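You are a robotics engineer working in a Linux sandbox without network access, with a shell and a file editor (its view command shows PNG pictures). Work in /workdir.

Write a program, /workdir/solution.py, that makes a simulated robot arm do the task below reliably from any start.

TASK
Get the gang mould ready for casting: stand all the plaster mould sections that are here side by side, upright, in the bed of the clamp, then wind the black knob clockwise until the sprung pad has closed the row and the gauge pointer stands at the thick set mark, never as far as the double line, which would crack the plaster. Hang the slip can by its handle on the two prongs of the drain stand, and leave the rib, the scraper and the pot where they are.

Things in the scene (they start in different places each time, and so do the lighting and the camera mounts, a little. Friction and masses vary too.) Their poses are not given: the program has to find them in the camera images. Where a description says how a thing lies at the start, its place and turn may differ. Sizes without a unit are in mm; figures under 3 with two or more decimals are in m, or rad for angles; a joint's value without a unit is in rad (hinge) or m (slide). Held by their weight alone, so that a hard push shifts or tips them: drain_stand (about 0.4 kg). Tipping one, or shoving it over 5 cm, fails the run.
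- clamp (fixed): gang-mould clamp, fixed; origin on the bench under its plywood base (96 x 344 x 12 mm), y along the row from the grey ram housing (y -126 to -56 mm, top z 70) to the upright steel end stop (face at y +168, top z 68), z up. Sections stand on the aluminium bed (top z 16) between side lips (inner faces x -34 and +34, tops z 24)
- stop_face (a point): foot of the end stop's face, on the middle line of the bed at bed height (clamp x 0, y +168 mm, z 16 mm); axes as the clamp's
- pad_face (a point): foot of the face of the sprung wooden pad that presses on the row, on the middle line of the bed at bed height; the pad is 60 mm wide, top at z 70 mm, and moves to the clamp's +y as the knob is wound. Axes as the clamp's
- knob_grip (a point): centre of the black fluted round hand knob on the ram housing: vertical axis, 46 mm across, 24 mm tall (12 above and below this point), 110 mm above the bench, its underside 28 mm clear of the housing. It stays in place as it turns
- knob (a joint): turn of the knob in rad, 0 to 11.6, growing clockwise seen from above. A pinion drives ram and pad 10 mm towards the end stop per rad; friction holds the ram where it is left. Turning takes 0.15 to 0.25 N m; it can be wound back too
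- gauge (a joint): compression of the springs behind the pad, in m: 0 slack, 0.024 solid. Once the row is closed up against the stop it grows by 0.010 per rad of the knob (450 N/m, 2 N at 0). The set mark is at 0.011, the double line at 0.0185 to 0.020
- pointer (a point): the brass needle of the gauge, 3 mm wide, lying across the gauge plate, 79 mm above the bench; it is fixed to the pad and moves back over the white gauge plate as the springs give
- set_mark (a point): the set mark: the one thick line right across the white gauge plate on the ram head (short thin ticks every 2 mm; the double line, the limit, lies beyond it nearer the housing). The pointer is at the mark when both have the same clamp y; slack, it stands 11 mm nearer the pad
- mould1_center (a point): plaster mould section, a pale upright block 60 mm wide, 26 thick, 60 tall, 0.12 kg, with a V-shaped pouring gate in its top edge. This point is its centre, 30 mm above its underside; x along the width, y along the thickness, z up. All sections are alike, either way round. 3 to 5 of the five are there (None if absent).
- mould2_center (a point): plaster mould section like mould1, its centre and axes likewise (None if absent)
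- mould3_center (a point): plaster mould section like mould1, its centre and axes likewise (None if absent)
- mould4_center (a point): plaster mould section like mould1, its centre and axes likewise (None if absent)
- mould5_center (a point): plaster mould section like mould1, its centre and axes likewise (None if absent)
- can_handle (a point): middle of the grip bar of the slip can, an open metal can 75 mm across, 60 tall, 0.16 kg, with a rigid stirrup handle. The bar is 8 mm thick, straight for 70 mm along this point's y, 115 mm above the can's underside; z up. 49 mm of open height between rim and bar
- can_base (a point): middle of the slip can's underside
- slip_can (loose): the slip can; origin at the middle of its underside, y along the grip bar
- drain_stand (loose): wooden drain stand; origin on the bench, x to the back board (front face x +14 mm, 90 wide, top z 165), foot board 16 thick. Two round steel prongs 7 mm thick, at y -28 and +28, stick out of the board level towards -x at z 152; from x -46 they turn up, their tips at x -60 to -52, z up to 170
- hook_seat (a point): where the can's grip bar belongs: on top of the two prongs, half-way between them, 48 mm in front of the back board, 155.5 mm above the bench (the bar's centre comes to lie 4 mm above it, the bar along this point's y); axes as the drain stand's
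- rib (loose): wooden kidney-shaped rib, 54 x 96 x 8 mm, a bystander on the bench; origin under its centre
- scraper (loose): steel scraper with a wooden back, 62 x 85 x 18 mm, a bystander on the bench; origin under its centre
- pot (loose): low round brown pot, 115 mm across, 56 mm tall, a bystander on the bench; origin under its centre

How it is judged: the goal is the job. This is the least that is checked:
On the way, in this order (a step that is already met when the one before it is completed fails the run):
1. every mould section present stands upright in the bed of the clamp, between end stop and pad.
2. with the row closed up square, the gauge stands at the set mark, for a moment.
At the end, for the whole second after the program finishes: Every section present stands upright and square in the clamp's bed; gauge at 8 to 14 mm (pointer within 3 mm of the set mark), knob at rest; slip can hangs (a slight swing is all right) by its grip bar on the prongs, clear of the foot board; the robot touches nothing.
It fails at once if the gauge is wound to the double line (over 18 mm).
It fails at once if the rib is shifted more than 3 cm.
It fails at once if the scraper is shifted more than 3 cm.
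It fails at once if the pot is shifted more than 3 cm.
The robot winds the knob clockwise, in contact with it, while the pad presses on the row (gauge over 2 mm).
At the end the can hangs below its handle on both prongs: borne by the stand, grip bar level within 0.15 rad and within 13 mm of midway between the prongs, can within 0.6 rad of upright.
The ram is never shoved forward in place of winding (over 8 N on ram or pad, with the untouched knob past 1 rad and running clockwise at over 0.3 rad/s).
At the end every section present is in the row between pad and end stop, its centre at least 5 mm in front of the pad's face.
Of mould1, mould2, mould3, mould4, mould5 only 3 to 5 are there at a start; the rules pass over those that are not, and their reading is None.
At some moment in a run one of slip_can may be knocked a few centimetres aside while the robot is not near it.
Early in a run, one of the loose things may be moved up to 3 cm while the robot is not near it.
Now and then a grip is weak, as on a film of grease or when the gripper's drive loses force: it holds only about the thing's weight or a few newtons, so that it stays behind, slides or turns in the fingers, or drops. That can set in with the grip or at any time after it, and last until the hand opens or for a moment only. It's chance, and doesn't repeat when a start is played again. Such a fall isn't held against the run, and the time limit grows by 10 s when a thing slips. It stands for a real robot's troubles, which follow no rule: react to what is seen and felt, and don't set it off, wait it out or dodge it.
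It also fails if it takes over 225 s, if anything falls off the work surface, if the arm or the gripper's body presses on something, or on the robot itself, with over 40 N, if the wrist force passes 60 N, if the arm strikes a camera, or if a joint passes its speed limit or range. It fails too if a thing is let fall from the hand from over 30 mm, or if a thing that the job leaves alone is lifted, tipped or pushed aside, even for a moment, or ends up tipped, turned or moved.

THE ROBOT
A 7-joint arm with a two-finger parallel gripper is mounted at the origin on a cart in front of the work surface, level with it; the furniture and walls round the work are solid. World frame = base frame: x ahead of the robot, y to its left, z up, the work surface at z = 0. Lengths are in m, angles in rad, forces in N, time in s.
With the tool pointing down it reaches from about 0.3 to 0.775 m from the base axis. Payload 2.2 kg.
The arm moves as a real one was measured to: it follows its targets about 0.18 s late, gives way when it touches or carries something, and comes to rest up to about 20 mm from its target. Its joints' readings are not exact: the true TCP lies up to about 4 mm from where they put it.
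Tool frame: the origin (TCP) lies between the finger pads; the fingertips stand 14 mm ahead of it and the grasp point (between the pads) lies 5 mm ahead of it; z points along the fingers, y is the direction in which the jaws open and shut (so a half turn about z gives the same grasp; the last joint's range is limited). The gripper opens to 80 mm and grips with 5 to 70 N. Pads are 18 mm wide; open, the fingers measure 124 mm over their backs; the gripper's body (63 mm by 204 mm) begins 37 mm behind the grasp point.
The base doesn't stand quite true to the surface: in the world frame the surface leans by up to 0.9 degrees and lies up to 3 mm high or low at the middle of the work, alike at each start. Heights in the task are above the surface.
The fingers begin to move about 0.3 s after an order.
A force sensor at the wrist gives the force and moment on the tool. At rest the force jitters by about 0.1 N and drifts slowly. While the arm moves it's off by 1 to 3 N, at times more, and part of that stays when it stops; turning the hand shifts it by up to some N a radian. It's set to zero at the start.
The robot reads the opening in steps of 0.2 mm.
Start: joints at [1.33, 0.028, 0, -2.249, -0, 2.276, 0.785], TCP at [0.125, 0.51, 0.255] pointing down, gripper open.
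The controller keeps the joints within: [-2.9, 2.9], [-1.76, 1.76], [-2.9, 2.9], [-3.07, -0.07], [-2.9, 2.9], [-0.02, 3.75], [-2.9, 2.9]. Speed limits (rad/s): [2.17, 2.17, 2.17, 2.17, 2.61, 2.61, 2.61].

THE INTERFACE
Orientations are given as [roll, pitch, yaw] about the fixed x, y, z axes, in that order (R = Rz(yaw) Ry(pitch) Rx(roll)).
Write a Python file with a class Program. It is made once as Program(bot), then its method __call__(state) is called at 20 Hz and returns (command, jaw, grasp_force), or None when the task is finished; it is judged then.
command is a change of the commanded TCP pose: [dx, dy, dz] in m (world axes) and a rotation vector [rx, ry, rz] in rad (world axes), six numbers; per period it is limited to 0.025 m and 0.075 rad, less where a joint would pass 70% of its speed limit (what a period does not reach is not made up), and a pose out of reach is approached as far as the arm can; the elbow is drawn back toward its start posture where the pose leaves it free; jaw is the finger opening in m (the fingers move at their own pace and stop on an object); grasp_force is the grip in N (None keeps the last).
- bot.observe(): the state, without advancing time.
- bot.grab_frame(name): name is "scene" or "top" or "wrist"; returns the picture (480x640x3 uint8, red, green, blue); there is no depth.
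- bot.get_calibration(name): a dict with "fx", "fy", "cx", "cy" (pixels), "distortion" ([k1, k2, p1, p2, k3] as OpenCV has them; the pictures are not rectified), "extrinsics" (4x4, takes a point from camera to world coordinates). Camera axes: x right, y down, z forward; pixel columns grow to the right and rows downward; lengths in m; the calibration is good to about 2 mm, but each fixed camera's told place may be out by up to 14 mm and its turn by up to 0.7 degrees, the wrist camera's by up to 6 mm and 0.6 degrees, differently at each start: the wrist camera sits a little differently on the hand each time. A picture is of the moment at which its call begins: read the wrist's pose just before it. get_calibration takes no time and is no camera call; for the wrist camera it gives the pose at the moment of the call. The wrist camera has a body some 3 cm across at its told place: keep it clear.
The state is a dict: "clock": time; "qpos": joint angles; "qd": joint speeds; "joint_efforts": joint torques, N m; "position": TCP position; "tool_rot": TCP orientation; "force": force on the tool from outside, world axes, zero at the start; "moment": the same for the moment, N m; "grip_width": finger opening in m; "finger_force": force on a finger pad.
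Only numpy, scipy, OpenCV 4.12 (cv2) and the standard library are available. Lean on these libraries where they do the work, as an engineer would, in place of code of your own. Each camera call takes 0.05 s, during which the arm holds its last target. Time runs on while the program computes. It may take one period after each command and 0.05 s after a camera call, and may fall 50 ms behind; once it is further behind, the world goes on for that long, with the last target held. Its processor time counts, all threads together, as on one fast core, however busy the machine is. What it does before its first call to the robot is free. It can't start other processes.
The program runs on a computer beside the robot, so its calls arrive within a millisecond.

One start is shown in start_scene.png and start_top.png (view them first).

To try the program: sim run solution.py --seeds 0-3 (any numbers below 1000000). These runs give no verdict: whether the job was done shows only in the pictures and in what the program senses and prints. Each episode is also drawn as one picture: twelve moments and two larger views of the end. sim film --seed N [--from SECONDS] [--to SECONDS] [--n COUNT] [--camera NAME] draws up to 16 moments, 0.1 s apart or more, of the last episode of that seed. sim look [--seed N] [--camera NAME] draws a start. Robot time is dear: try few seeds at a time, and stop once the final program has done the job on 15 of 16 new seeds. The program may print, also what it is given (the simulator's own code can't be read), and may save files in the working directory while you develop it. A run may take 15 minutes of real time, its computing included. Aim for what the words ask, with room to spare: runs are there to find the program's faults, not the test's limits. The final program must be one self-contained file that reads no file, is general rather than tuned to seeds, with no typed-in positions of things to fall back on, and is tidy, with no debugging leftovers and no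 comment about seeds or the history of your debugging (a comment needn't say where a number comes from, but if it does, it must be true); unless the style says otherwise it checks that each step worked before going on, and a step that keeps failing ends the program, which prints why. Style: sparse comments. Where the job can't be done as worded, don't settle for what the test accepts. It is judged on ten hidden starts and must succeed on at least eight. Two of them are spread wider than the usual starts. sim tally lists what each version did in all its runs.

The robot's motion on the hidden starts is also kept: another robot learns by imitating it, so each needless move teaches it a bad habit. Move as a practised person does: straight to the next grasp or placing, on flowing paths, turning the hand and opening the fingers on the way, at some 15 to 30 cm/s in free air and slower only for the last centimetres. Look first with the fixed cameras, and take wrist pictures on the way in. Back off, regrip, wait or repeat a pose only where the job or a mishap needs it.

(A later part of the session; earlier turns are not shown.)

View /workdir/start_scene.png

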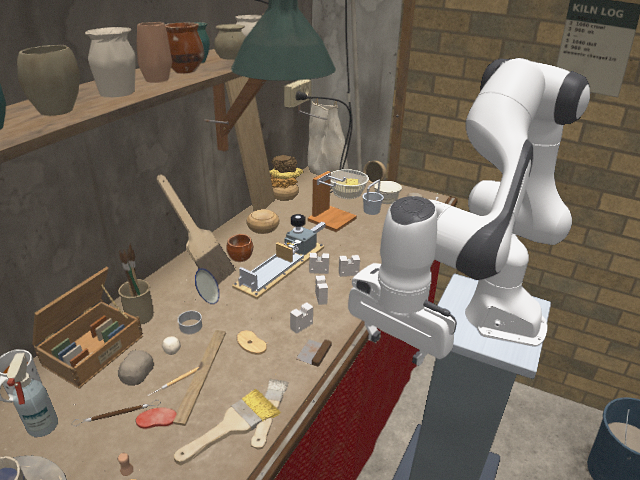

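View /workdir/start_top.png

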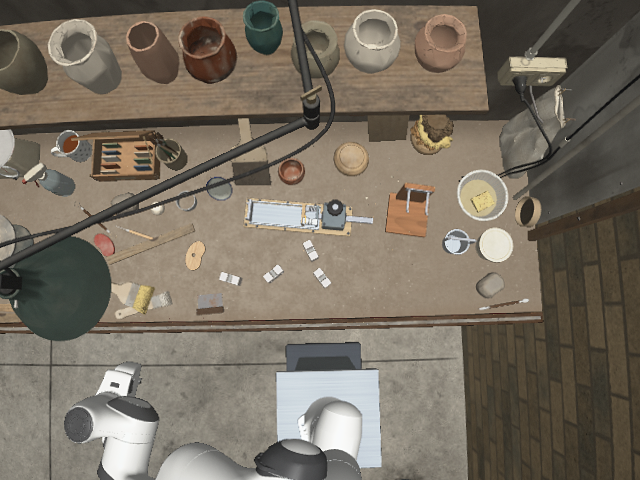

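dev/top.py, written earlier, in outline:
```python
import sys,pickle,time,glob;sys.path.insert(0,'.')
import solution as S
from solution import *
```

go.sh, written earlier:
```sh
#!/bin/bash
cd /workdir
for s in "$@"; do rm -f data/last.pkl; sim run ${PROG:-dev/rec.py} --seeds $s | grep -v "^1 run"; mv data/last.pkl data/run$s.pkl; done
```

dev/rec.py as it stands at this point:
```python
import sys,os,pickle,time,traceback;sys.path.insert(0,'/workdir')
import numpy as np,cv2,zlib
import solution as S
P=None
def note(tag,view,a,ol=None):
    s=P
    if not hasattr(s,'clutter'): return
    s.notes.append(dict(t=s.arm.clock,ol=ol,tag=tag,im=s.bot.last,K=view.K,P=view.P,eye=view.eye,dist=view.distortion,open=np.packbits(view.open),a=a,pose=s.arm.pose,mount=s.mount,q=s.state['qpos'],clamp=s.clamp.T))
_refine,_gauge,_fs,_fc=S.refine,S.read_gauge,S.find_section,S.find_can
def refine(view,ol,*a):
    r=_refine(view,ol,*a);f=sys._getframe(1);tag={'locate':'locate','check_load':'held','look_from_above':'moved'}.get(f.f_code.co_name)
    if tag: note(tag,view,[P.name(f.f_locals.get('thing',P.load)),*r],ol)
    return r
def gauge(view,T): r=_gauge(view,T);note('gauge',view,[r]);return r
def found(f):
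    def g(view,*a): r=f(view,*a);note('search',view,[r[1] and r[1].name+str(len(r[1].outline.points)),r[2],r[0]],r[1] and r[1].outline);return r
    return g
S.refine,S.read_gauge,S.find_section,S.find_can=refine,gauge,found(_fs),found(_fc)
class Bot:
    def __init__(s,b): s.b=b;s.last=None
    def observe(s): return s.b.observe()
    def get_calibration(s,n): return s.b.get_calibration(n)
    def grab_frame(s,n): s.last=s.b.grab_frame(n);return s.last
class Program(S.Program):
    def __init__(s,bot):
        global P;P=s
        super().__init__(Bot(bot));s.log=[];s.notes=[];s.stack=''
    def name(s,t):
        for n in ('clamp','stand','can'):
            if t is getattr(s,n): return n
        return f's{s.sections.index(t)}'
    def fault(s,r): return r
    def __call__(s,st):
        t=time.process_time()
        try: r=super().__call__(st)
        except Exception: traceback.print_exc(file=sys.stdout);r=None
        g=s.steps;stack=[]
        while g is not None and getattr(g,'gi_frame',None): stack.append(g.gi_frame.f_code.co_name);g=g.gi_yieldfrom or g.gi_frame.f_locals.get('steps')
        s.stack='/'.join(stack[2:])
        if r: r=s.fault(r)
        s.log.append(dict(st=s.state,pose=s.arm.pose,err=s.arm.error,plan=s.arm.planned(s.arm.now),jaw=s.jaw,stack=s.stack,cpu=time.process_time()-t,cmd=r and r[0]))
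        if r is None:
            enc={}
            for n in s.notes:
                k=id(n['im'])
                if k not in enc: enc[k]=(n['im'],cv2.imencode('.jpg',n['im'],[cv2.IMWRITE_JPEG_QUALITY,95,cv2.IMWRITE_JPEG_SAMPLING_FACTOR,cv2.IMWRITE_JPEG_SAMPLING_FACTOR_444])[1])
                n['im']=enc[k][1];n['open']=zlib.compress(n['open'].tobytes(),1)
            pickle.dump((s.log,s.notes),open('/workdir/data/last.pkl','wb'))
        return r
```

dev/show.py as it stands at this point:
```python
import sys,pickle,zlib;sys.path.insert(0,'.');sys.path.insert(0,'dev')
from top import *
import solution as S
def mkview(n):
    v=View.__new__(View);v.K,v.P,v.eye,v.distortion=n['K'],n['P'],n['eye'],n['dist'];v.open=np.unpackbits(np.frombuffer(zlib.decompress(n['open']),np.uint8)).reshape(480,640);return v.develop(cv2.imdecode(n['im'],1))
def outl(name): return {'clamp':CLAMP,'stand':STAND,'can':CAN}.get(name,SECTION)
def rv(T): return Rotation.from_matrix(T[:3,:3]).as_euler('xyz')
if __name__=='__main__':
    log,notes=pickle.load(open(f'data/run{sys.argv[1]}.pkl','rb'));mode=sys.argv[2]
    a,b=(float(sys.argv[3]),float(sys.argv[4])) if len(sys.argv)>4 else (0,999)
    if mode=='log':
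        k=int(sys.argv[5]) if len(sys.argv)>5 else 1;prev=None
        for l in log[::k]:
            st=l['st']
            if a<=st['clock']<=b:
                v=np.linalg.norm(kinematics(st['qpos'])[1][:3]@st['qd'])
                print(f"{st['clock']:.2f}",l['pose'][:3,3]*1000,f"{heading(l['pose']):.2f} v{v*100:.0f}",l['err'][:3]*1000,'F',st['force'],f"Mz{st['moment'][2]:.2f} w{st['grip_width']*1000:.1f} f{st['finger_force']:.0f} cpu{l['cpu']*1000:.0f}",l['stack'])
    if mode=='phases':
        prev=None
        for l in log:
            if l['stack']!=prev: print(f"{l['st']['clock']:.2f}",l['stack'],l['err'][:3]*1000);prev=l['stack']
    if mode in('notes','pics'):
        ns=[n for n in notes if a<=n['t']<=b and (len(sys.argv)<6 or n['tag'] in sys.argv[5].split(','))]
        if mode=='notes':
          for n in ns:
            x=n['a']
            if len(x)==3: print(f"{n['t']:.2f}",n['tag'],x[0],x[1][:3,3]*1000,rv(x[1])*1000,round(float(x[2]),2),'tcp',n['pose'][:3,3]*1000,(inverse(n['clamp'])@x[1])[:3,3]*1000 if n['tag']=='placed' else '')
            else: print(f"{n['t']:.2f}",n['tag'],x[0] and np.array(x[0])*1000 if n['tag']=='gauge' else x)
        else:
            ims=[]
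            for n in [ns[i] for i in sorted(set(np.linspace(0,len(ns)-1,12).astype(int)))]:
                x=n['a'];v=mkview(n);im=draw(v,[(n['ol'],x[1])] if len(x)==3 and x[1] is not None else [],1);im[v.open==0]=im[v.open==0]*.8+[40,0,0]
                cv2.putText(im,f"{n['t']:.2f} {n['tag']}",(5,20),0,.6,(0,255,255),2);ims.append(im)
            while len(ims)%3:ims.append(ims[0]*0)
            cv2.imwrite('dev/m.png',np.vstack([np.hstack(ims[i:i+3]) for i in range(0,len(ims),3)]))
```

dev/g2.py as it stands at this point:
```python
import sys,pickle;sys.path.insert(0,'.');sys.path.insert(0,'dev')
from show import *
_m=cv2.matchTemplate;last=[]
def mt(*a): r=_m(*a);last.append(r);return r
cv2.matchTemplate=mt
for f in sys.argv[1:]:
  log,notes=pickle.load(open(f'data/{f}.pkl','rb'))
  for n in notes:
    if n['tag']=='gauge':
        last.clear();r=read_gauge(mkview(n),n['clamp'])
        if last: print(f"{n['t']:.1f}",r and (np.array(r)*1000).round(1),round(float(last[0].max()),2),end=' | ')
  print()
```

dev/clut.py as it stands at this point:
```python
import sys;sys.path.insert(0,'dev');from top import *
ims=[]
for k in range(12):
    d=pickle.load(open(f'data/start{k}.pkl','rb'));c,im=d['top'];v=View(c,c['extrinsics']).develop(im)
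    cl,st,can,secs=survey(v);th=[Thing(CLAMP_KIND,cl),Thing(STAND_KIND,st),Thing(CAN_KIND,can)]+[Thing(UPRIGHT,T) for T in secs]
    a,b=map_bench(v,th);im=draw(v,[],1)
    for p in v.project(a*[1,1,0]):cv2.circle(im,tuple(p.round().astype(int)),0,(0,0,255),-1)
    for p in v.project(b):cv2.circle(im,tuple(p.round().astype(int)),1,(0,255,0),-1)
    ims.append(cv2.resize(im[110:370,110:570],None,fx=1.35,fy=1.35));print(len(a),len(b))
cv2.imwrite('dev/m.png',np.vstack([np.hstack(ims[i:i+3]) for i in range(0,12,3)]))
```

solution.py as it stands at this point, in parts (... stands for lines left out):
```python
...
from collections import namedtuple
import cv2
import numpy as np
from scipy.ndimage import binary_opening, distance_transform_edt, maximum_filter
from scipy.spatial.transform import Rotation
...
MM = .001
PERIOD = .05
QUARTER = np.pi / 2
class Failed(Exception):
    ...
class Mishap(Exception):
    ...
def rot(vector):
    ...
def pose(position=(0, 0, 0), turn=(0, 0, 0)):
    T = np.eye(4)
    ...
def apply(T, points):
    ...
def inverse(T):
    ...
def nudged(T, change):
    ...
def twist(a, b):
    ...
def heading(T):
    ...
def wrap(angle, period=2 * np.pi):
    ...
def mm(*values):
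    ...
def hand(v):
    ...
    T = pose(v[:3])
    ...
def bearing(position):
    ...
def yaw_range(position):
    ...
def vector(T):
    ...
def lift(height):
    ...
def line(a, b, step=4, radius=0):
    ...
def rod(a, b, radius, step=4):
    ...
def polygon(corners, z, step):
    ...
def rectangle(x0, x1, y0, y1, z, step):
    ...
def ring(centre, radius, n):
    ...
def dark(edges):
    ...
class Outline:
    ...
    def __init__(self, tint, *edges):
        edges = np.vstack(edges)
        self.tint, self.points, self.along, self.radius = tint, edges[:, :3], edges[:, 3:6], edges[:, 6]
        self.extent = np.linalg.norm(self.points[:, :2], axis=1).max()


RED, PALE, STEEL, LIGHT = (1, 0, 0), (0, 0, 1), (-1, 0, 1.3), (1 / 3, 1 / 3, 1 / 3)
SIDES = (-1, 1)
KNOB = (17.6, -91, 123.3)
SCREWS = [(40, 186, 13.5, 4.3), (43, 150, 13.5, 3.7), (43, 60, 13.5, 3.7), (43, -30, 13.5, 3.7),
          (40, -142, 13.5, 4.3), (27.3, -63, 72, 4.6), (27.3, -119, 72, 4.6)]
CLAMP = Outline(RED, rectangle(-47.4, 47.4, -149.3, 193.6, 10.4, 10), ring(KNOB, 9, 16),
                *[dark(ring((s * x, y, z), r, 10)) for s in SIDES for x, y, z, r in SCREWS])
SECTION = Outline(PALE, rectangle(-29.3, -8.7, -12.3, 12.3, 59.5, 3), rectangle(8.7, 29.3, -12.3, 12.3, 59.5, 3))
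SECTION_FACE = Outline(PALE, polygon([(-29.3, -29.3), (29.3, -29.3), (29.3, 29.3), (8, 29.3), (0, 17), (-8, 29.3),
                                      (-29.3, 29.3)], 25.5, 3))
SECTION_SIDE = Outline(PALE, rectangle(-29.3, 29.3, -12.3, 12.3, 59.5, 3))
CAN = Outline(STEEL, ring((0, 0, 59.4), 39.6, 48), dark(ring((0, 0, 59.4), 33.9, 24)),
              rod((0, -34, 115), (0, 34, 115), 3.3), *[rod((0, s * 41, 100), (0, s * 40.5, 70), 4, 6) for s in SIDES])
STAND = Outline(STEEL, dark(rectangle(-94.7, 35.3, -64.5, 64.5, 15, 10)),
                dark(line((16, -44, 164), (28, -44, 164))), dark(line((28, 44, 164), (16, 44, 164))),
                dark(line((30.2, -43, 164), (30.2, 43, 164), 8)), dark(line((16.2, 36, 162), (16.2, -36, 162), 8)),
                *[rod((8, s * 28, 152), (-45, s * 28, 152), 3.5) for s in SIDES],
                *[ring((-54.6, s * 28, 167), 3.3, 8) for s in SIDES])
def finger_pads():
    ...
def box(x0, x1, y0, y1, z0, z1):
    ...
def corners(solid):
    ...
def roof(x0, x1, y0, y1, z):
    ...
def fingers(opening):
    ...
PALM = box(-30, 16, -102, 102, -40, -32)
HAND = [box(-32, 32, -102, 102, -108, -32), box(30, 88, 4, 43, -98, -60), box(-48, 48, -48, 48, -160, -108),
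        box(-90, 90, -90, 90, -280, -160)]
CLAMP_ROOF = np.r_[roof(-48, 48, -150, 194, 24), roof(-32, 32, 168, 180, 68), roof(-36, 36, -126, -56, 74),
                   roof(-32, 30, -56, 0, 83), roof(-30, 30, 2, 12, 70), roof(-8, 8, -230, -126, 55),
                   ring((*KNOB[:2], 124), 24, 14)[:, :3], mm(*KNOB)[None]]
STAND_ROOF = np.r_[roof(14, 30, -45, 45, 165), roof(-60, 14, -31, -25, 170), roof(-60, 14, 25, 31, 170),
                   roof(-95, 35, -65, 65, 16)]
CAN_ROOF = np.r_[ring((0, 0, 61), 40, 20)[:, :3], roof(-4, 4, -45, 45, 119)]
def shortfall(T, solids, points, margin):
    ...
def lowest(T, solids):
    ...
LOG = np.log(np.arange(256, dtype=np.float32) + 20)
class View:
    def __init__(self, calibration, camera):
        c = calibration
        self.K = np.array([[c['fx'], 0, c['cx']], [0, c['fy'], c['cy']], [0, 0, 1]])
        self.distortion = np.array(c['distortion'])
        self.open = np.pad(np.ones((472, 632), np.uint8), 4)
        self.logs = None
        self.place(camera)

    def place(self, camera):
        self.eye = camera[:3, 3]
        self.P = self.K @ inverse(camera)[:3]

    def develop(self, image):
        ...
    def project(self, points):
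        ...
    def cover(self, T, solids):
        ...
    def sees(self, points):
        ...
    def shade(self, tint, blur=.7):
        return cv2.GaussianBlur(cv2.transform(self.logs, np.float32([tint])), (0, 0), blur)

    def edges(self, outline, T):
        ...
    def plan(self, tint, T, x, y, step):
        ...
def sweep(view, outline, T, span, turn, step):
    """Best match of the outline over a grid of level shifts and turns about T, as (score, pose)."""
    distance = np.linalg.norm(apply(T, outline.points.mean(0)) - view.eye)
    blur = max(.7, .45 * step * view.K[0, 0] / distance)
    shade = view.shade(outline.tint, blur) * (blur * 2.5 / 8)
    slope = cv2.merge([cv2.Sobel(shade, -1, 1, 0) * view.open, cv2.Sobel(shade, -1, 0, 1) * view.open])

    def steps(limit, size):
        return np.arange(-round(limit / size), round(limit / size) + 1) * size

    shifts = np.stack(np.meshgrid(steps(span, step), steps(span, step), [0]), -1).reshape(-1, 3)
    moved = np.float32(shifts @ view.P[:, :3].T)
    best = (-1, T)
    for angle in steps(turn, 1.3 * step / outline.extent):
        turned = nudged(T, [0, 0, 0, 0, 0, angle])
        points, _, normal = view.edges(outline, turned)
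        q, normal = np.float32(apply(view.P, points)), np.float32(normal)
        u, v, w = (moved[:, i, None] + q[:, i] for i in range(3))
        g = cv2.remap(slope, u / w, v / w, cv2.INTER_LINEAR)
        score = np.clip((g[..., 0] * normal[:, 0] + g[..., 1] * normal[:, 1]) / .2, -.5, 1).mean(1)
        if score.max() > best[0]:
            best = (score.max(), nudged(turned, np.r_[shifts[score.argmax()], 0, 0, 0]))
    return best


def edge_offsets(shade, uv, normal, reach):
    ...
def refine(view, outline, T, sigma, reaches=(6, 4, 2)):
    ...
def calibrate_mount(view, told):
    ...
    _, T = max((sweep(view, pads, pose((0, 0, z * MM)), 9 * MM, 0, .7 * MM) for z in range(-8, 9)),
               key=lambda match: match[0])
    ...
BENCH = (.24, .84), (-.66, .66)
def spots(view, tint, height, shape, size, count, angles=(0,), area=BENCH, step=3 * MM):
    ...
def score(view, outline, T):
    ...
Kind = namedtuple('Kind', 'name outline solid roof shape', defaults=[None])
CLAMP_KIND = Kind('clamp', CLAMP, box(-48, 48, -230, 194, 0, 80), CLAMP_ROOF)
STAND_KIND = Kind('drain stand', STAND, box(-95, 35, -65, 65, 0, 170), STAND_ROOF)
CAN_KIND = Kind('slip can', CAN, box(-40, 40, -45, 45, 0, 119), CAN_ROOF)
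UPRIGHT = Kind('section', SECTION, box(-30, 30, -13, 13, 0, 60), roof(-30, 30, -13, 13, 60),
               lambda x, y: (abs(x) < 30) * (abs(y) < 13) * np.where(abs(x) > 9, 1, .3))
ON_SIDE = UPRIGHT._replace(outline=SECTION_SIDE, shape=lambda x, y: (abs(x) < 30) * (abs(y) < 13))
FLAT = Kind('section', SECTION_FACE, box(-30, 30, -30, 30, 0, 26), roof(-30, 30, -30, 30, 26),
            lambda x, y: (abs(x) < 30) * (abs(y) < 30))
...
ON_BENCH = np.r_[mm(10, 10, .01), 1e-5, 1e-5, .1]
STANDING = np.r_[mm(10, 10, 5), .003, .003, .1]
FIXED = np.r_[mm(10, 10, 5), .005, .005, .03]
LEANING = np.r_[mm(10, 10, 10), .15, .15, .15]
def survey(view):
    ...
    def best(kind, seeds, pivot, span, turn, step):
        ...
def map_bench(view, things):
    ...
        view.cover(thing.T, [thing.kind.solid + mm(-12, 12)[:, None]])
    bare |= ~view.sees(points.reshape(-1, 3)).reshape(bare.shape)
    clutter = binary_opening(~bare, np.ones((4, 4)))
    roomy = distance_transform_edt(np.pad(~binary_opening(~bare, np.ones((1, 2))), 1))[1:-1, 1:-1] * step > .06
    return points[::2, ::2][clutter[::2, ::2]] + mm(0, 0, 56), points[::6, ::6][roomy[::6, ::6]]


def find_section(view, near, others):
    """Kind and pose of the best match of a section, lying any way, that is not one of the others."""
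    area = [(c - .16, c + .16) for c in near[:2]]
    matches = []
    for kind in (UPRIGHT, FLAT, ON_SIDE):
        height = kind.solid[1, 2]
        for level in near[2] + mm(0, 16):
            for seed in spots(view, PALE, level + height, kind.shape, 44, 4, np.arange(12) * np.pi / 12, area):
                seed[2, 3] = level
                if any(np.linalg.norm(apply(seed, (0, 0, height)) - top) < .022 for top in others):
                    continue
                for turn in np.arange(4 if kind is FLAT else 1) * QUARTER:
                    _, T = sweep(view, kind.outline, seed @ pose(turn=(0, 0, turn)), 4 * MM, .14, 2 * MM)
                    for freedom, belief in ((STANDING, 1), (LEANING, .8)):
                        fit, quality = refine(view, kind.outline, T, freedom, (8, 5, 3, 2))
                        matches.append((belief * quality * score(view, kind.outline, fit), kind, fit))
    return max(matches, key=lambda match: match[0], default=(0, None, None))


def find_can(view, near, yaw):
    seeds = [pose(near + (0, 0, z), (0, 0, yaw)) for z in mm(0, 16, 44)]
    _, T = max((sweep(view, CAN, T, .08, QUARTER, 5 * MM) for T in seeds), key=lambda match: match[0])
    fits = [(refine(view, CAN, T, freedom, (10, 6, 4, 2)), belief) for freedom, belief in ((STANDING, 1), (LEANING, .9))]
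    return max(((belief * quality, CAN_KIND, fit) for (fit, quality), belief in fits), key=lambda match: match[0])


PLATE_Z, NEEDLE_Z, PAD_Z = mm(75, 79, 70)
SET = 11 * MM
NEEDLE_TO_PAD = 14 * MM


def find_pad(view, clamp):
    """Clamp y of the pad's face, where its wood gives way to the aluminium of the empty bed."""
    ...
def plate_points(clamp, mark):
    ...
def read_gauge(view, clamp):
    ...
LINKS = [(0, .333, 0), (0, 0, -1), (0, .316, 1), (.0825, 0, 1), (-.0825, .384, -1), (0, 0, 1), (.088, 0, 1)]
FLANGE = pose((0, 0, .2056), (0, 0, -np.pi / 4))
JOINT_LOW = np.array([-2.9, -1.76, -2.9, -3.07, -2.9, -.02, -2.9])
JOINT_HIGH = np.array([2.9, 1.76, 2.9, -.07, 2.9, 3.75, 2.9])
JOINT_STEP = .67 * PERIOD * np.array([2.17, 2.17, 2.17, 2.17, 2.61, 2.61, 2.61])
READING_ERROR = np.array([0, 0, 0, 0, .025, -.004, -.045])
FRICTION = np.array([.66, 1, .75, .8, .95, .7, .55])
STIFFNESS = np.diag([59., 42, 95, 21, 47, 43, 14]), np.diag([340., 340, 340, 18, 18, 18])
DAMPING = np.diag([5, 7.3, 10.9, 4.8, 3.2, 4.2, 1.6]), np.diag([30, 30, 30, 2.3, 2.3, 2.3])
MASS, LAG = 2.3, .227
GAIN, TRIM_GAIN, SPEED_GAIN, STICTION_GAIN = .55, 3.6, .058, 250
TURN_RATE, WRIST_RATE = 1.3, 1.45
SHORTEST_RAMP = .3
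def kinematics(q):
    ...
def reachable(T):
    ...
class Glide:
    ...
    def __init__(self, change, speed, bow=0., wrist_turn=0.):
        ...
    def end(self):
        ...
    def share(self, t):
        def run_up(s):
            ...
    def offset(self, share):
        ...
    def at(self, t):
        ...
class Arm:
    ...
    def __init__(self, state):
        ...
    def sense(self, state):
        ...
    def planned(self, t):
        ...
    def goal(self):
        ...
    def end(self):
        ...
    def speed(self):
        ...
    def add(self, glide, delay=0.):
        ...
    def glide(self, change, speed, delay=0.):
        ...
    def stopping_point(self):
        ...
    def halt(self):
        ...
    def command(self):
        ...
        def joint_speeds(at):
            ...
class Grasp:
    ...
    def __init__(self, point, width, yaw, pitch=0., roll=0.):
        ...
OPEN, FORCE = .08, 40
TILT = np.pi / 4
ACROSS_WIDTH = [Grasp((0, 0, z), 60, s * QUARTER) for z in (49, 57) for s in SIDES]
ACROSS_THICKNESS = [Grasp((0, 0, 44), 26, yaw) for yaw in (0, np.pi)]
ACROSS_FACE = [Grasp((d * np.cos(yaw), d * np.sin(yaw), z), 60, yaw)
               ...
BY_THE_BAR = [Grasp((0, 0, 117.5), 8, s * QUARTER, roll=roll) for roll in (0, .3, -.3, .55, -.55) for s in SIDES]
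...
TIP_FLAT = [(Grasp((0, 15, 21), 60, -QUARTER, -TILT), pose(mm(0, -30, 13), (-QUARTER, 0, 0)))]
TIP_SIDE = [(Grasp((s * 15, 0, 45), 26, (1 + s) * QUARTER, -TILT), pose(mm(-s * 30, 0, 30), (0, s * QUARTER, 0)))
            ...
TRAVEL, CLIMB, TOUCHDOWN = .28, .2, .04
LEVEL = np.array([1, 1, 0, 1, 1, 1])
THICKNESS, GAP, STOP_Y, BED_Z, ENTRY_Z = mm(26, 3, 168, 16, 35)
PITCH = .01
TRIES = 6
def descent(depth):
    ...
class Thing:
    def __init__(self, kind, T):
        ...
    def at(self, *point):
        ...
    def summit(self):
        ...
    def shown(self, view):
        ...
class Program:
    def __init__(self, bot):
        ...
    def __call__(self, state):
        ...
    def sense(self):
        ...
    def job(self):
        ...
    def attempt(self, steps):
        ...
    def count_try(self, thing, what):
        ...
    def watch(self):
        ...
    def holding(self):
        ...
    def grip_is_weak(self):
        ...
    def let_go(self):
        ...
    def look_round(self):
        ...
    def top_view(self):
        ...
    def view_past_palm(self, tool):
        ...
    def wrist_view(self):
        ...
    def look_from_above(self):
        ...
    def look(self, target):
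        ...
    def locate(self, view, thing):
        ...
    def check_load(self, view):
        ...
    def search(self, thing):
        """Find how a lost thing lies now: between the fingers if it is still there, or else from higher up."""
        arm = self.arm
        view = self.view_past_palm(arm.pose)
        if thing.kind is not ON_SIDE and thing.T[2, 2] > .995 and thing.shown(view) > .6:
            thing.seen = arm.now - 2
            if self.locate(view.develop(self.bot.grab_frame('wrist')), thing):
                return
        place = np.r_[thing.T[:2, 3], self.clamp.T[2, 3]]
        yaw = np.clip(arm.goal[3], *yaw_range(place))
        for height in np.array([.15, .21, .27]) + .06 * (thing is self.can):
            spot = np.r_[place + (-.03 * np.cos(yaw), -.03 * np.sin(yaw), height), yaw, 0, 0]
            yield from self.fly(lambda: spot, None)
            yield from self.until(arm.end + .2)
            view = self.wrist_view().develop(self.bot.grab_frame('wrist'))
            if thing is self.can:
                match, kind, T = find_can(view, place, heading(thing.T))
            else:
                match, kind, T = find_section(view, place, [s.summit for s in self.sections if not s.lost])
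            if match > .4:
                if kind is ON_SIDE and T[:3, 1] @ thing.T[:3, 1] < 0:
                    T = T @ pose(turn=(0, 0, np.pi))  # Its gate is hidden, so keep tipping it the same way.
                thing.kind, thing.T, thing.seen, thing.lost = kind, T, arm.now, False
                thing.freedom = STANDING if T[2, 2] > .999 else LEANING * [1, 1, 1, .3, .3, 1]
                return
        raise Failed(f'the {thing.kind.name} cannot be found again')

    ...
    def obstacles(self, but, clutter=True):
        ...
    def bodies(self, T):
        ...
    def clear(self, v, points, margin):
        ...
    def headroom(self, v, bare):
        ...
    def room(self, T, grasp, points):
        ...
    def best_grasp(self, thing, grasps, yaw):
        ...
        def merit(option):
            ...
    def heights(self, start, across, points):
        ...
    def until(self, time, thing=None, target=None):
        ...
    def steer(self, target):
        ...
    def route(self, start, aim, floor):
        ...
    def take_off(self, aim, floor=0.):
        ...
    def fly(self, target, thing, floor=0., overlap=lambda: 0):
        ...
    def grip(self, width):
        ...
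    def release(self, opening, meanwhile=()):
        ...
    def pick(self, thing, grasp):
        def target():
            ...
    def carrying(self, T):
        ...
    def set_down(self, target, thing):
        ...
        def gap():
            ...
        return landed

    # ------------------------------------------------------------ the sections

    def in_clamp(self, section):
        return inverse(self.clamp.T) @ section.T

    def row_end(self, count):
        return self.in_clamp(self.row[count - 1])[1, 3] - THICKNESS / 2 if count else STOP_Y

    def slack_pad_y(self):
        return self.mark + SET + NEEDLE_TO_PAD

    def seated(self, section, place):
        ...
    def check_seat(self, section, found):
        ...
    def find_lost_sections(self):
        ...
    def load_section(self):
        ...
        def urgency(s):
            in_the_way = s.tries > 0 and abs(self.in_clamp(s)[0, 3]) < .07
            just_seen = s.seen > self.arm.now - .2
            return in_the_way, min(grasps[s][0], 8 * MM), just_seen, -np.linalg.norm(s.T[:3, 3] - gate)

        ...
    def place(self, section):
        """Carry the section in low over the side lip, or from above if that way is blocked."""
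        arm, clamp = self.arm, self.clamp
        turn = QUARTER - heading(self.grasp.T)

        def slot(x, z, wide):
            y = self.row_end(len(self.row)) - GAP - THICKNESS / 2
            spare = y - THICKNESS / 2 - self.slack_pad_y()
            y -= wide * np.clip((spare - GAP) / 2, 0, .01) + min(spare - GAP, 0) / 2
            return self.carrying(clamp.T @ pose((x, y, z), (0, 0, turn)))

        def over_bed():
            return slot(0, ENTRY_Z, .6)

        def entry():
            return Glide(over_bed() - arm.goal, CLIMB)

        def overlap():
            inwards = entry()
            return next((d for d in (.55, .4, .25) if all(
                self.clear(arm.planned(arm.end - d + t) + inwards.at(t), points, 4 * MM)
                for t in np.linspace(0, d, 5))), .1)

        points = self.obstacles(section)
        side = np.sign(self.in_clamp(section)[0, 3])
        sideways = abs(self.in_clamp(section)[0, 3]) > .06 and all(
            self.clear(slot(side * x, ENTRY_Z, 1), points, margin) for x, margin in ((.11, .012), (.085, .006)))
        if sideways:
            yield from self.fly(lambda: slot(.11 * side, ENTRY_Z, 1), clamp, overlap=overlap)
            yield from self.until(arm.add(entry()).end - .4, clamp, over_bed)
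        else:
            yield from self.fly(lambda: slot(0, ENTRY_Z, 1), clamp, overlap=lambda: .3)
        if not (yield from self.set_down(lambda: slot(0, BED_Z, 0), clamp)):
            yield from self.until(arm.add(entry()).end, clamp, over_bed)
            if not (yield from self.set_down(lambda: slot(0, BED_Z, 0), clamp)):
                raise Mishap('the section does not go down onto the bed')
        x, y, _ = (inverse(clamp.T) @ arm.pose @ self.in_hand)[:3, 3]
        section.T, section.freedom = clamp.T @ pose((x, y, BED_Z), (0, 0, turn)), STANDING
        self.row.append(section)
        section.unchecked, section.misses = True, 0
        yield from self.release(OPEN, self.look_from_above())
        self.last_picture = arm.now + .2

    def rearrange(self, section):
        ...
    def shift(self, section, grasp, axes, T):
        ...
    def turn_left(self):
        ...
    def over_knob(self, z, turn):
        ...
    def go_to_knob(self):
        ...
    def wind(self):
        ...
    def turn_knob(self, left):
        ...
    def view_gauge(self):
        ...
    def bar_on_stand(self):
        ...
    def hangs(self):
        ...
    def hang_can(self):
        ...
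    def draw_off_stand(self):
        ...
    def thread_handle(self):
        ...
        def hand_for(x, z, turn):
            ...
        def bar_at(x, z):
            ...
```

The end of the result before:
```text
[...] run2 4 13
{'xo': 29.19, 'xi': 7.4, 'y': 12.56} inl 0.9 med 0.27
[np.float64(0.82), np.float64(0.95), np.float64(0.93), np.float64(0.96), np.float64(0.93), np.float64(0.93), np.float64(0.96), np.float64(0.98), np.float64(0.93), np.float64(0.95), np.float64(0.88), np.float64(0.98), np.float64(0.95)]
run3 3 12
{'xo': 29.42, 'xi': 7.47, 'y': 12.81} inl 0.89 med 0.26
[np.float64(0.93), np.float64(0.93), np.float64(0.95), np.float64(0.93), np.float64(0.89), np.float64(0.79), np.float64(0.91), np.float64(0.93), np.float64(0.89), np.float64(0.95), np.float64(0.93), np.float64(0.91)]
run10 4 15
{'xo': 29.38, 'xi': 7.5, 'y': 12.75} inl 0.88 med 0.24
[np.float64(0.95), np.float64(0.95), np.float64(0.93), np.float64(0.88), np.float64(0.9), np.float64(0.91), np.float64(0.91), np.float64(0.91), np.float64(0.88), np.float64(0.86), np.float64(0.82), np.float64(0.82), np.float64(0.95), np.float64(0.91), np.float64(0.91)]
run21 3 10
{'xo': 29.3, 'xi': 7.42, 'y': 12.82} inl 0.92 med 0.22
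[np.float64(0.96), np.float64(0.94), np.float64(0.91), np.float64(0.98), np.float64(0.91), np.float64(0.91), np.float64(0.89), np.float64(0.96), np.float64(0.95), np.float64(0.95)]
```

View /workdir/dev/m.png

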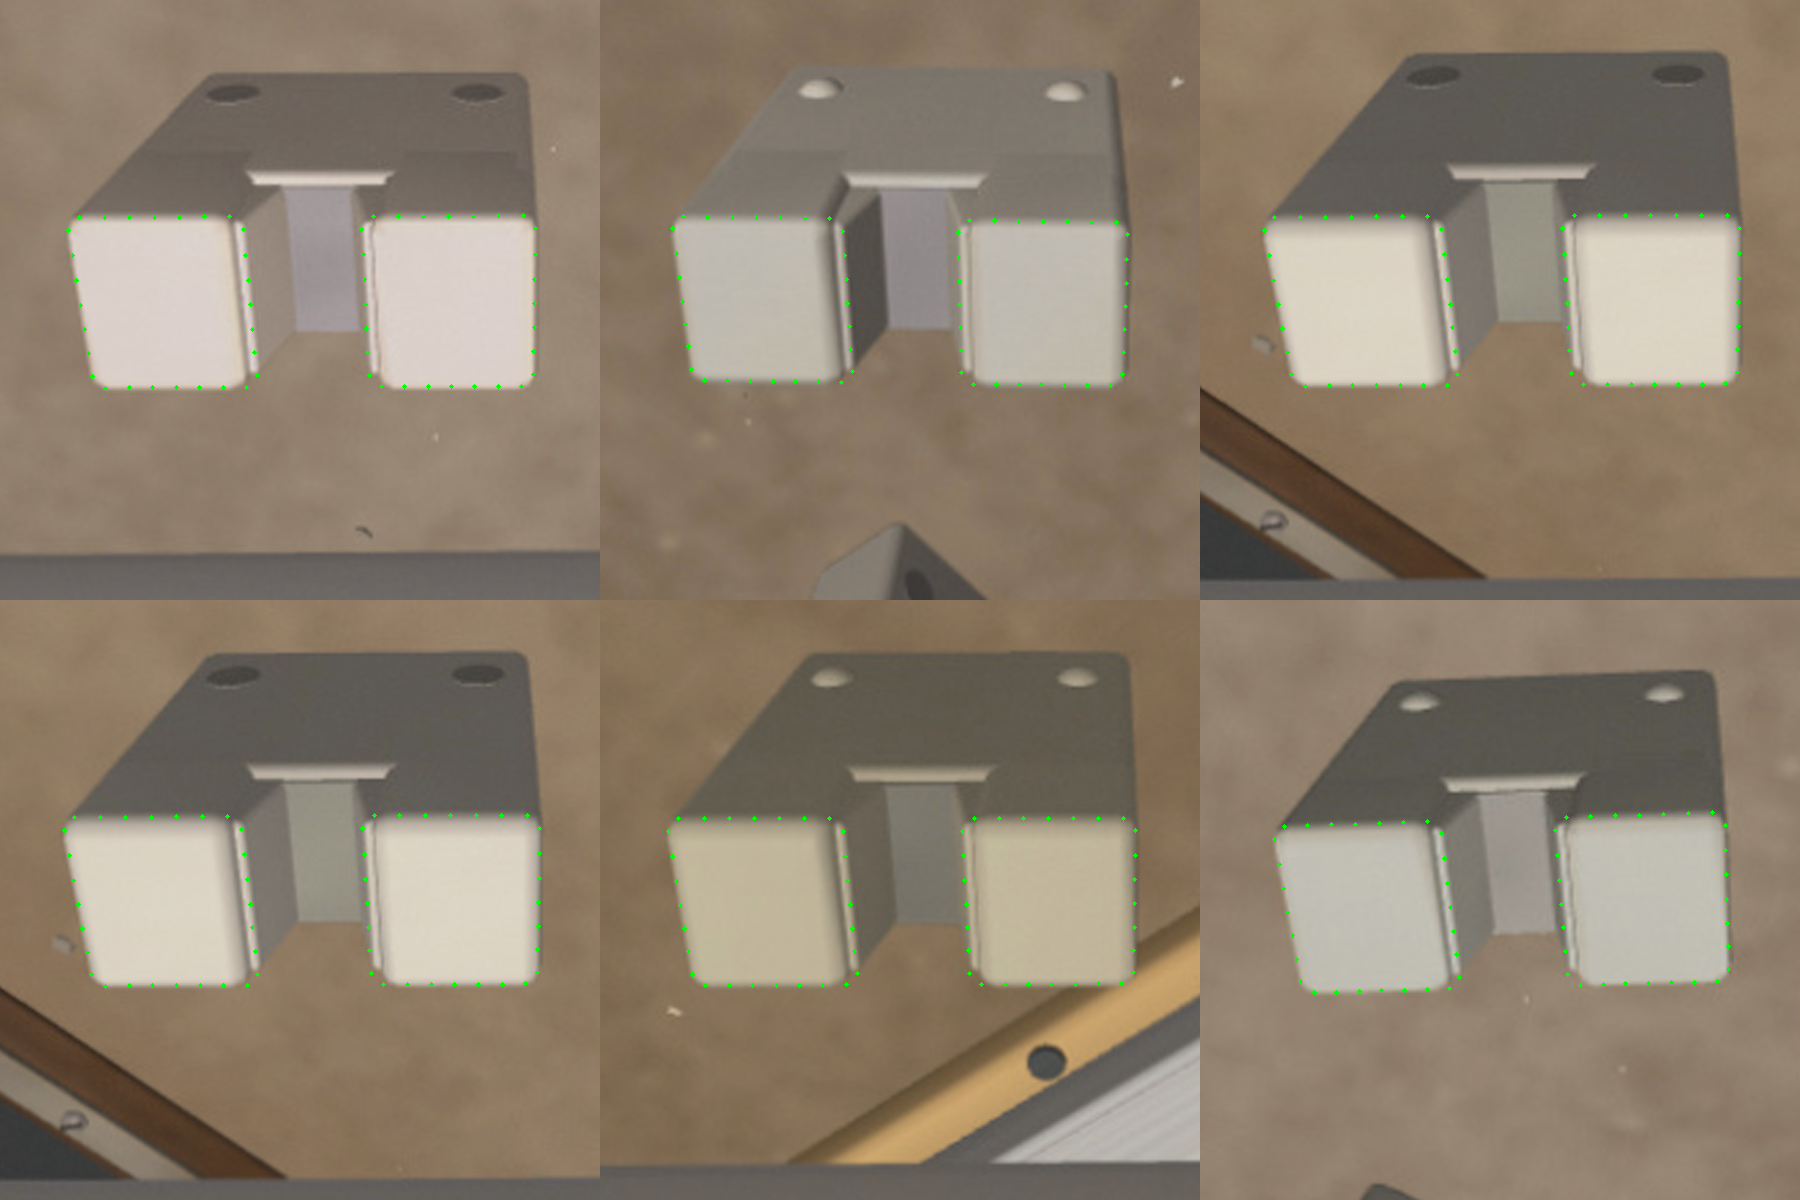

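```bash
cd /workdir && python3 - <<'E'
exec(open('dev/ed.py').read())
between("SECTION = Outline(","CAN = Outline",'''SECTION = Outline(PALE, rectangle(-29.4, -7.5, -12.7, 12.7, 59.5, 3), rectangle(7.5, 29.4, -12.7, 12.7, 59.5, 3))
SECTION_FACE = Outline(PALE, polygon([(-29.4, -29.4), (29.4, -29.4), (29.4, 29.4), (9, 29.4), (9, 15), (-9, 15),
                                      (-9, 29.4), (-29.4, 29.4)], 25.5, 3))
SECTION_SIDE = Outline(PALE, rectangle(-29.4, 29.4, -12.7, 12.7, 59.5, 3))
''')
between("def find_section","PLATE_Z, NEEDLE_Z",'''def best_fit(view, guesses, least):
    """Kind and pose of the guess that fits best, level or leaning; None if none fits well enough."""
    best = (least, None)
    for kind, guess in guesses:
        for freedom, belief in ((STANDING, 1), (LEANING, .85)):
            T, quality = refine(view, kind.outline, guess, freedom, (10, 7, 5, 3, 2))
            quality *= belief * view.sees(apply(T, kind.outline.points)).mean()
            if quality > best[0]:
                best = (quality, (kind, T))
    return best[1]


def find_section(view, near, others):
    """A section lying any way, on the bench, the bed or the row, whose top is not one of the others."""
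    area = [(c - .16, c + .16) for c in near[:2]]
    matches = []
    for kind in (UPRIGHT, FLAT, ON_SIDE):
        top = (0, 0, kind.solid[1, 2])
        for level in near[2] + mm(0, 16, 70):
            for guess in spots(view, PALE, level + top[2], kind.shape, 44, 5, np.arange(12) * np.pi / 12, area):
                guess[2, 3] = level
                if any(np.linalg.norm(np.cross(apply(guess, top) - view.eye, other - view.eye))
                       < .018 * np.linalg.norm(other - view.eye) for other in others):
                    continue
                for turn in np.arange(4 if kind is FLAT else 1) * QUARTER:
                    match, T = sweep(view, kind.outline, guess @ pose(turn=(0, 0, turn)), 4 * MM, .14, 2 * MM)
                    matches.append((match, (kind, T)))
    return best_fit(view, [guess for _, guess in sorted(matches, key=lambda match: -match[0])[:12]], .62)


def find_can(view, near, yaw):
    guesses = [sweep(view, CAN, pose(near + (0, 0, z), (0, 0, yaw)), .08, QUARTER, 5 * MM)[1] for z in mm(0, 16, 44)]
    return best_fit(view, [(CAN_KIND, T) for T in guesses], .4)


''')
rep('''        self.logs = None
        self.place(camera)

    def place(self, camera):
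        self.eye = camera[:3, 3]
        self.P = self.K @ inverse(camera)[:3]
''','''        self.eye, self.P = camera[:3, 3], self.K @ inverse(camera)[:3]
        self.logs, self.cache = None, {}
''')
rep('''        return cv2.GaussianBlur(cv2.transform(self.logs, np.float32([tint])), (0, 0), blur)
''','''        key = (*tint, blur)
        if key not in self.cache:
            self.cache[key] = cv2.GaussianBlur(cv2.transform(self.logs, np.float32([tint])), (0, 0), blur)
        return self.cache[key]

    def slope(self, tint, blur):
        key = ('slope', *tint, blur)
        if key not in self.cache:
            shade = self.shade(tint, blur) * (blur * 2.5 / 8)
            self.cache[key] = cv2.merge([cv2.Sobel(shade, -1, *axis) * self.open for axis in ((1, 0), (0, 1))])
        return self.cache[key]
''')
between("    blur = max(.7, .45","    def steps(limit",'''    slope = view.slope(outline.tint, max(.7, round(.9 * step * view.K[0, 0] / distance) / 2))

''')
rep('''                match, kind, T = find_can(view, place, heading(thing.T))
            else:
                match, kind, T = find_section(view, place, [s.summit for s in self.sections if not s.lost])
            if match > .4:
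''','''                found = find_can(view, place, heading(thing.T))
            else:
                found = find_section(view, place, [s.summit for s in self.sections if not s.lost])
            if found:
                kind, T = found
''')
rep('''        side = np.sign(self.in_clamp(section)[0, 3])
        sideways = abs(self.in_clamp(section)[0, 3]) > .06 and all(
            self.clear(slot(side * x, ENTRY_Z, 1), points, margin) for x, margin in ((.11, .012), (.085, .006)))
        if sideways:
''','''        side = 1 if self.in_clamp(section)[0, 3] > .06 else -1
        if not self.on_clamp(section) and all(self.clear(slot(side * x, ENTRY_Z, 1), points, margin)
                                              for x, margin in ((.11, .012), (.085, .006))):
''')
rep("            in_the_way = s.tries > 0 and abs(self.in_clamp(s)[0, 3]) < .07\n","")
rep("return in_the_way, min(","return self.on_clamp(s), min(")
rep('''    def row_end(self, count):''','''    def on_clamp(self, section):
        x, y, _ = self.in_clamp(section)[:3, 3]
        return abs(x) < .07 and -.15 < y < .19

    def row_end(self, count):''')
save()
r=open('dev/rec.py').read()
r=r.replace("note('search',view,[r[1] and r[1].name+str(len(r[1].outline.points)),r[2],r[0]],r[1] and r[1].outline)","note('search',view,[r and r[0].name+str(len(r[0].outline.points)),r and r[1],r and _refine(view,r[0].outline,r[1],S.STANDING,(2,))[1] or 0],r and r[0].outline);P.notes[-1]['args']=a")
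open('dev/rec.py','w').write(r)
r=open('dev/show.py').read()
r=r.replace("v=View.__new__(View);","v=View.__new__(View);v.cache={};").replace("if len(x)==3: print","if len(x)==3 and x[1] is not None: print")
open('dev/show.py','w').write(r)
E
cat > dev/fs.py <<'E'
import sys,pickle,time;sys.path.insert(0,'.');sys.path.insert(0,'dev')
from show import *
_r=S.refine;L=[]
def rf(v,o,T,f,*a): r=_r(v,o,T,f,*a);L.append((round(float(r[1]*v.sees(apply(r[0],o.points)).mean()),2),len(o.points),'L' if f is LEANING else 'S',np.round(r[0][:3,3]*1000).tolist(),np.round(rv(r[0]),2).tolist()));return r
S.refine=rf;ims=[]
for f in sys.argv[1:]:
  log,notes=pickle.load(open(f'data/{f}.pkl','rb'))
  for n in notes:
    if n['tag']=='search':
        v=mkview(n);L.clear();t=time.process_time();a=n.get('args') or (n['pose'][:3,3]*[1,1,0],[])
        r=(find_section if isinstance(a[1],list) else find_can)(v,*a);print(f,n['t'],round(time.process_time()-t,2),r and len(r[0].outline.points))
        for l in sorted(L,reverse=True)[:5]: print('    ',l)
        ims.append(draw(v,[(r[0].outline,r[1])] if r else [],1))
while len(ims)%3:ims.append(ims[0]*0)
cv2.imwrite('dev/m.png',np.vstack([np.hstack(ims[i:i+3]) for i in range(0,len(ims),3)]))
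E
python3 dev/fs.py run1 run3; python3 - <<'E'
import sys,pickle;sys.path.insert(0,'.');sys.path.insert(0,'dev')
from top import *
lo,hi=[],[]
for k in range(24):
    d=pickle.load(open(f'data/start{k}.pkl','rb'));c,im=d['top'];v=View(c,c['extrinsics']).develop(im)
    c,im=d['wrist'];told=inverse(kinematics(d['state']['qpos'])[0])@c['extrinsics'];m=calibrate_mount(View(c,told).develop(im),told)
    cl,st,can,secs=survey(v)
    sc=sorted([float(score(v,SECTION,refine(v,SECTION,T,ON_BENCH,(2,1))[0])) for T in spots(v,PALE,.06,UPRIGHT.shape,42,10,np.arange(15)*np.pi/15)],reverse=True)
    print(k,len(secs),round(sc[len(secs)-1],2),round(sc[len(secs)],2),[round(float(score(v,o,T)),2) for o,T in ((CLAMP,cl),(STAND,st),(CAN,can))],(twist(told,m)[:3]-xs[k%24][:3])*1000)
E
```

```text
run1 7.2167 0.18 60
     (0.93, 60, 'S', [451.0, 154.0, -6.0], [-0.0, -0.0, 2.72])
     (0.93, 60, 'L', [451.0, 156.0, -7.0], [-0.03, -0.02, 2.72])
     (0.77, 56, 'S', [451.0, 154.0, -6.0], [-0.0, 0.0, 2.72])
     (0.77, 56, 'L', [452.0, 156.0, -6.0], [-0.04, -0.0, 2.72])
     (0.62, 90, 'L', [588.0, 123.0, 1.0], [0.01, 0.03, -2.97])
run1 26.6167 0.16 90
     (0.67, 90, 'S', [611.0, 31.0, 3.0], [-0.0, -0.0, 0.17])
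     (0.67, 90, 'L', [611.0, 31.0, 3.0], [-0.01, -0.01, 0.18])
     (0.66, 56, 'L', [613.0, 101.0, 80.0], [0.01, -0.15, 1.75])
     (0.64, 90, 'S', [614.0, 42.0, 21.0], [-0.0, 0.0, 0.17])
     (0.64, 90, 'L', [614.0, 42.0, 21.0], [-0.01, -0.0, 0.17])
run3 6.3667 0.16 60
     (0.95, 60, 'L', [449.0, 219.0, -6.0], [0.03, -0.0, 0.01])
     (0.95, 60, 'L', [448.0, 217.0, -7.0], [0.01, 0.01, 0.0])
     (0.95, 60, 'L', [416.0, 100.0, -4.0], [0.01, 0.01, 2.34])
     (0.93, 60, 'S', [449.0, 217.0, -6.0], [0.0, 0.0, 0.01])
     (0.93, 60, 'S', [416.0, 102.0, -3.0], [-0.0, 0.0, 2.33])
0 5 0.97 0.51 [0.71, 0.91, 0.48] [1.  0.7 1. ]
1 4 0.94 0.5 [0.66, 0.93, 0.52] [1.1 0.6 1.2]
2 5 0.92 0.51 [0.71, 0.89, 0.49] [ 1.8 -1.3  0.7]
3 5 0.95 0.5 [0.68, 0.86, 0.5] [0.9 0.9 1.1]
4 4 0.95 0.51 [0.73, 0.9, 0.54] [1.1 0.6 1.1]
5 5 0.97 0.5 [0.69, 0.92, 0.54] [ 1.3 -0.1  0.9]
6 5 0.84 0.47 [0.66, 0.9, 0.5] [1.1 0.7 1.2]
7 3 0.95 0.58 [0.74, 0.93, 0.53] [1.6 0.3 1.5]
8 4 0.98 0.51 [0.72, 0.91, 0.59] [1.3 0.  0.9]
9 4 0.97 0.61 [0.75, 0.94, 0.59] [0.8 0.1 0.5]
10 3 0.97 0.51 [0.64, 0.91, 0.47] [0.8 1.  1.1]
11 5 0.94 0.54 [0.65, 0.9, 0.47] [ 1.5 -1.2  0.5]
12 5 0.96 0.5 [0.74, 0.9, 0.48] [1.1 0.9 1.3]
13 3 0.98 0.47 [0.68, 0.92, 0.47] [ 0.9 -0.3  0.4]
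14 5 0.89 0.48 [0.7, 0.9, 0.48] [0.5 0.8 0.6]
15 3 0.95 0.51 [0.7, 0.89, 0.59] [1.4 1.  1.6]
16 5 0.88 0.49 [0.67, 0.91, 0.54] [1.1 0.2 0.8]
17 5 0.95 0.5 [0.7, 0.86, 0.56] [ 1.2 -0.   0.9]
18 3 0.97 0.49 [0.66, 0.85, 0.48] [ 1.3 -0.1  0.9]
19 3 0.94 0.49 [0.71, 0.92, 0.51] [0.6 0.2 0.4]
20 3 0.92 0.44 [0.71, 0.89, 0.47] [1.4 0.8 1.4]
21 3 0.92 0.51 [0.66, 0.81, 0.58] [ 1.2 -0.4  0.7]
22 3 0.95 0.49 [0.71, 0.87, 0.56] [0.9 0.3 0.8]
23 5 0.86 0.5 [0.73, 0.91, 0.46] [ 1.2 -0.1  0.9]
```

```bash
cd /workdir && python3 - <<'E'
exec(open('dev/ed.py').read())
rep("quality *= belief * view.sees(apply(T, kind.outline.points)).mean()","quality *= belief * score(view, kind.outline, T)")
rep("[:12]], .62)","[:12]], .6)")
rep("for T in guesses], .4)","for T in guesses], .2)")
save()
r=open('dev/fs.py').read().replace("v.sees(apply(r[0],o.points)).mean()","score(v,o,r[0])").replace("or (n['pose'][:3,3]*[1,1,0],[])","or (n['pose'][:3,3]*[1,1,0],[] if n['a'][0]!='can' else 1.)")
open('dev/fs.py','w').write(r)
E
python3 dev/fs.py run1 old4; echo '[[1,"t",1.0],[4,"x",50],[7,"t",1.2]]' > dev/plan.json; PROG=dev/drop.py dev/go.sh 4;  python3 dev/fs.py run4
```

View /workdir/dev/m.png

```text
run1 7.2167 0.19 60
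     (0.84, 60, 'L', [451.0, 156.0, -7.0], [-0.03, -0.02, 2.72])
     (0.83, 60, 'S', [451.0, 154.0, -6.0], [-0.0, -0.0, 2.72])
     (0.59, 56, 'S', [451.0, 154.0, -6.0], [-0.0, 0.0, 2.72])
     (0.59, 56, 'L', [452.0, 156.0, -6.0], [-0.04, -0.0, 2.72])
     (0.34, 90, 'S', [587.0, 123.0, 3.0], [0.0, 0.0, -2.96])
run1 26.6167 0.17 None
     (0.48, 56, 'L', [613.0, 101.0, 80.0], [0.01, -0.15, 1.75])
     (0.44, 90, 'S', [611.0, 31.0, 3.0], [-0.0, -0.0, 0.17])
     (0.43, 90, 'L', [611.0, 31.0, 3.0], [-0.01, -0.01, 0.18])
     (0.42, 90, 'S', [614.0, 42.0, 21.0], [-0.0, 0.0, 0.17])
     (0.42, 90, 'L', [614.0, 42.0, 21.0], [-0.01, -0.0, 0.17])
old4 56.3417 0.11 126
     (0.5, 126, 'L', [328.0, -398.0, -2.0], [-0.01, -0.0, 0.98])
     (0.49, 126, 'L', [328.0, -399.0, -2.0], [-0.01, -0.0, 0.98])
     (0.48, 126, 'S', [327.0, -398.0, -2.0], [-0.0, -0.0, 0.97])
     (0.47, 126, 'S', [327.0, -398.0, -0.0], [0.0, -0.0, 0.97])
     (0.03, 126, 'S', [318.0, -380.0, 45.0], [-0.0, 0.0, 0.91])
seed 4: ran (30.97 s, 0.67 s of it while the program computed)
  peaks (forces smoothed over 0.04 s; joint_speed as a share of its limit): {'wrist_N': 22.97, 'joint_speed': 0.58}
  printed:
    5.1 inject t 1.0
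    5.9 s: the section slipped out
    25.2 inject x 50
    27.7 s: the section does not go down onto the bed
    Stopped: a section lies where it cannot be gripped
seed 4 drawn, picture: /workdir/pics/film_37_4.png
run4 7.7667 0.21 90
     (0.72, 90, 'S', [538.0, 196.0, -4.0], [-0.0, -0.0, -0.32])
     (0.71, 90, 'L', [538.0, 196.0, -4.0], [-0.01, -0.0, -0.31])
     (0.57, 90, 'S', [538.0, 196.0, -4.0], [0.0, 0.0, 2.83])
     (0.57, 90, 'S', [538.0, 196.0, -4.0], [-0.0, 0.0, 1.25])
     (0.57, 90, 'S', [538.0, 196.0, -4.0], [0.0, -0.0, -1.89])
run4 29.375 0.15 56
     (0.79, 56, 'S', [627.0, 131.0, -7.0], [-0.0, -0.0, 1.39])
     (0.78, 56, 'L', [631.0, 130.0, -6.0], [-0.06, -0.01, 1.39])
     (0.7, 56, 'L', [672.0, 121.0, 24.0], [-0.01, 0.09, 1.4])
     (0.55, 90, 'L', [637.0, 33.0, 3.0], [0.14, 0.02, -0.19])
     (0.48, 56, 'S', [673.0, 126.0, 21.0], [-0.0, -0.0, 1.41])
```

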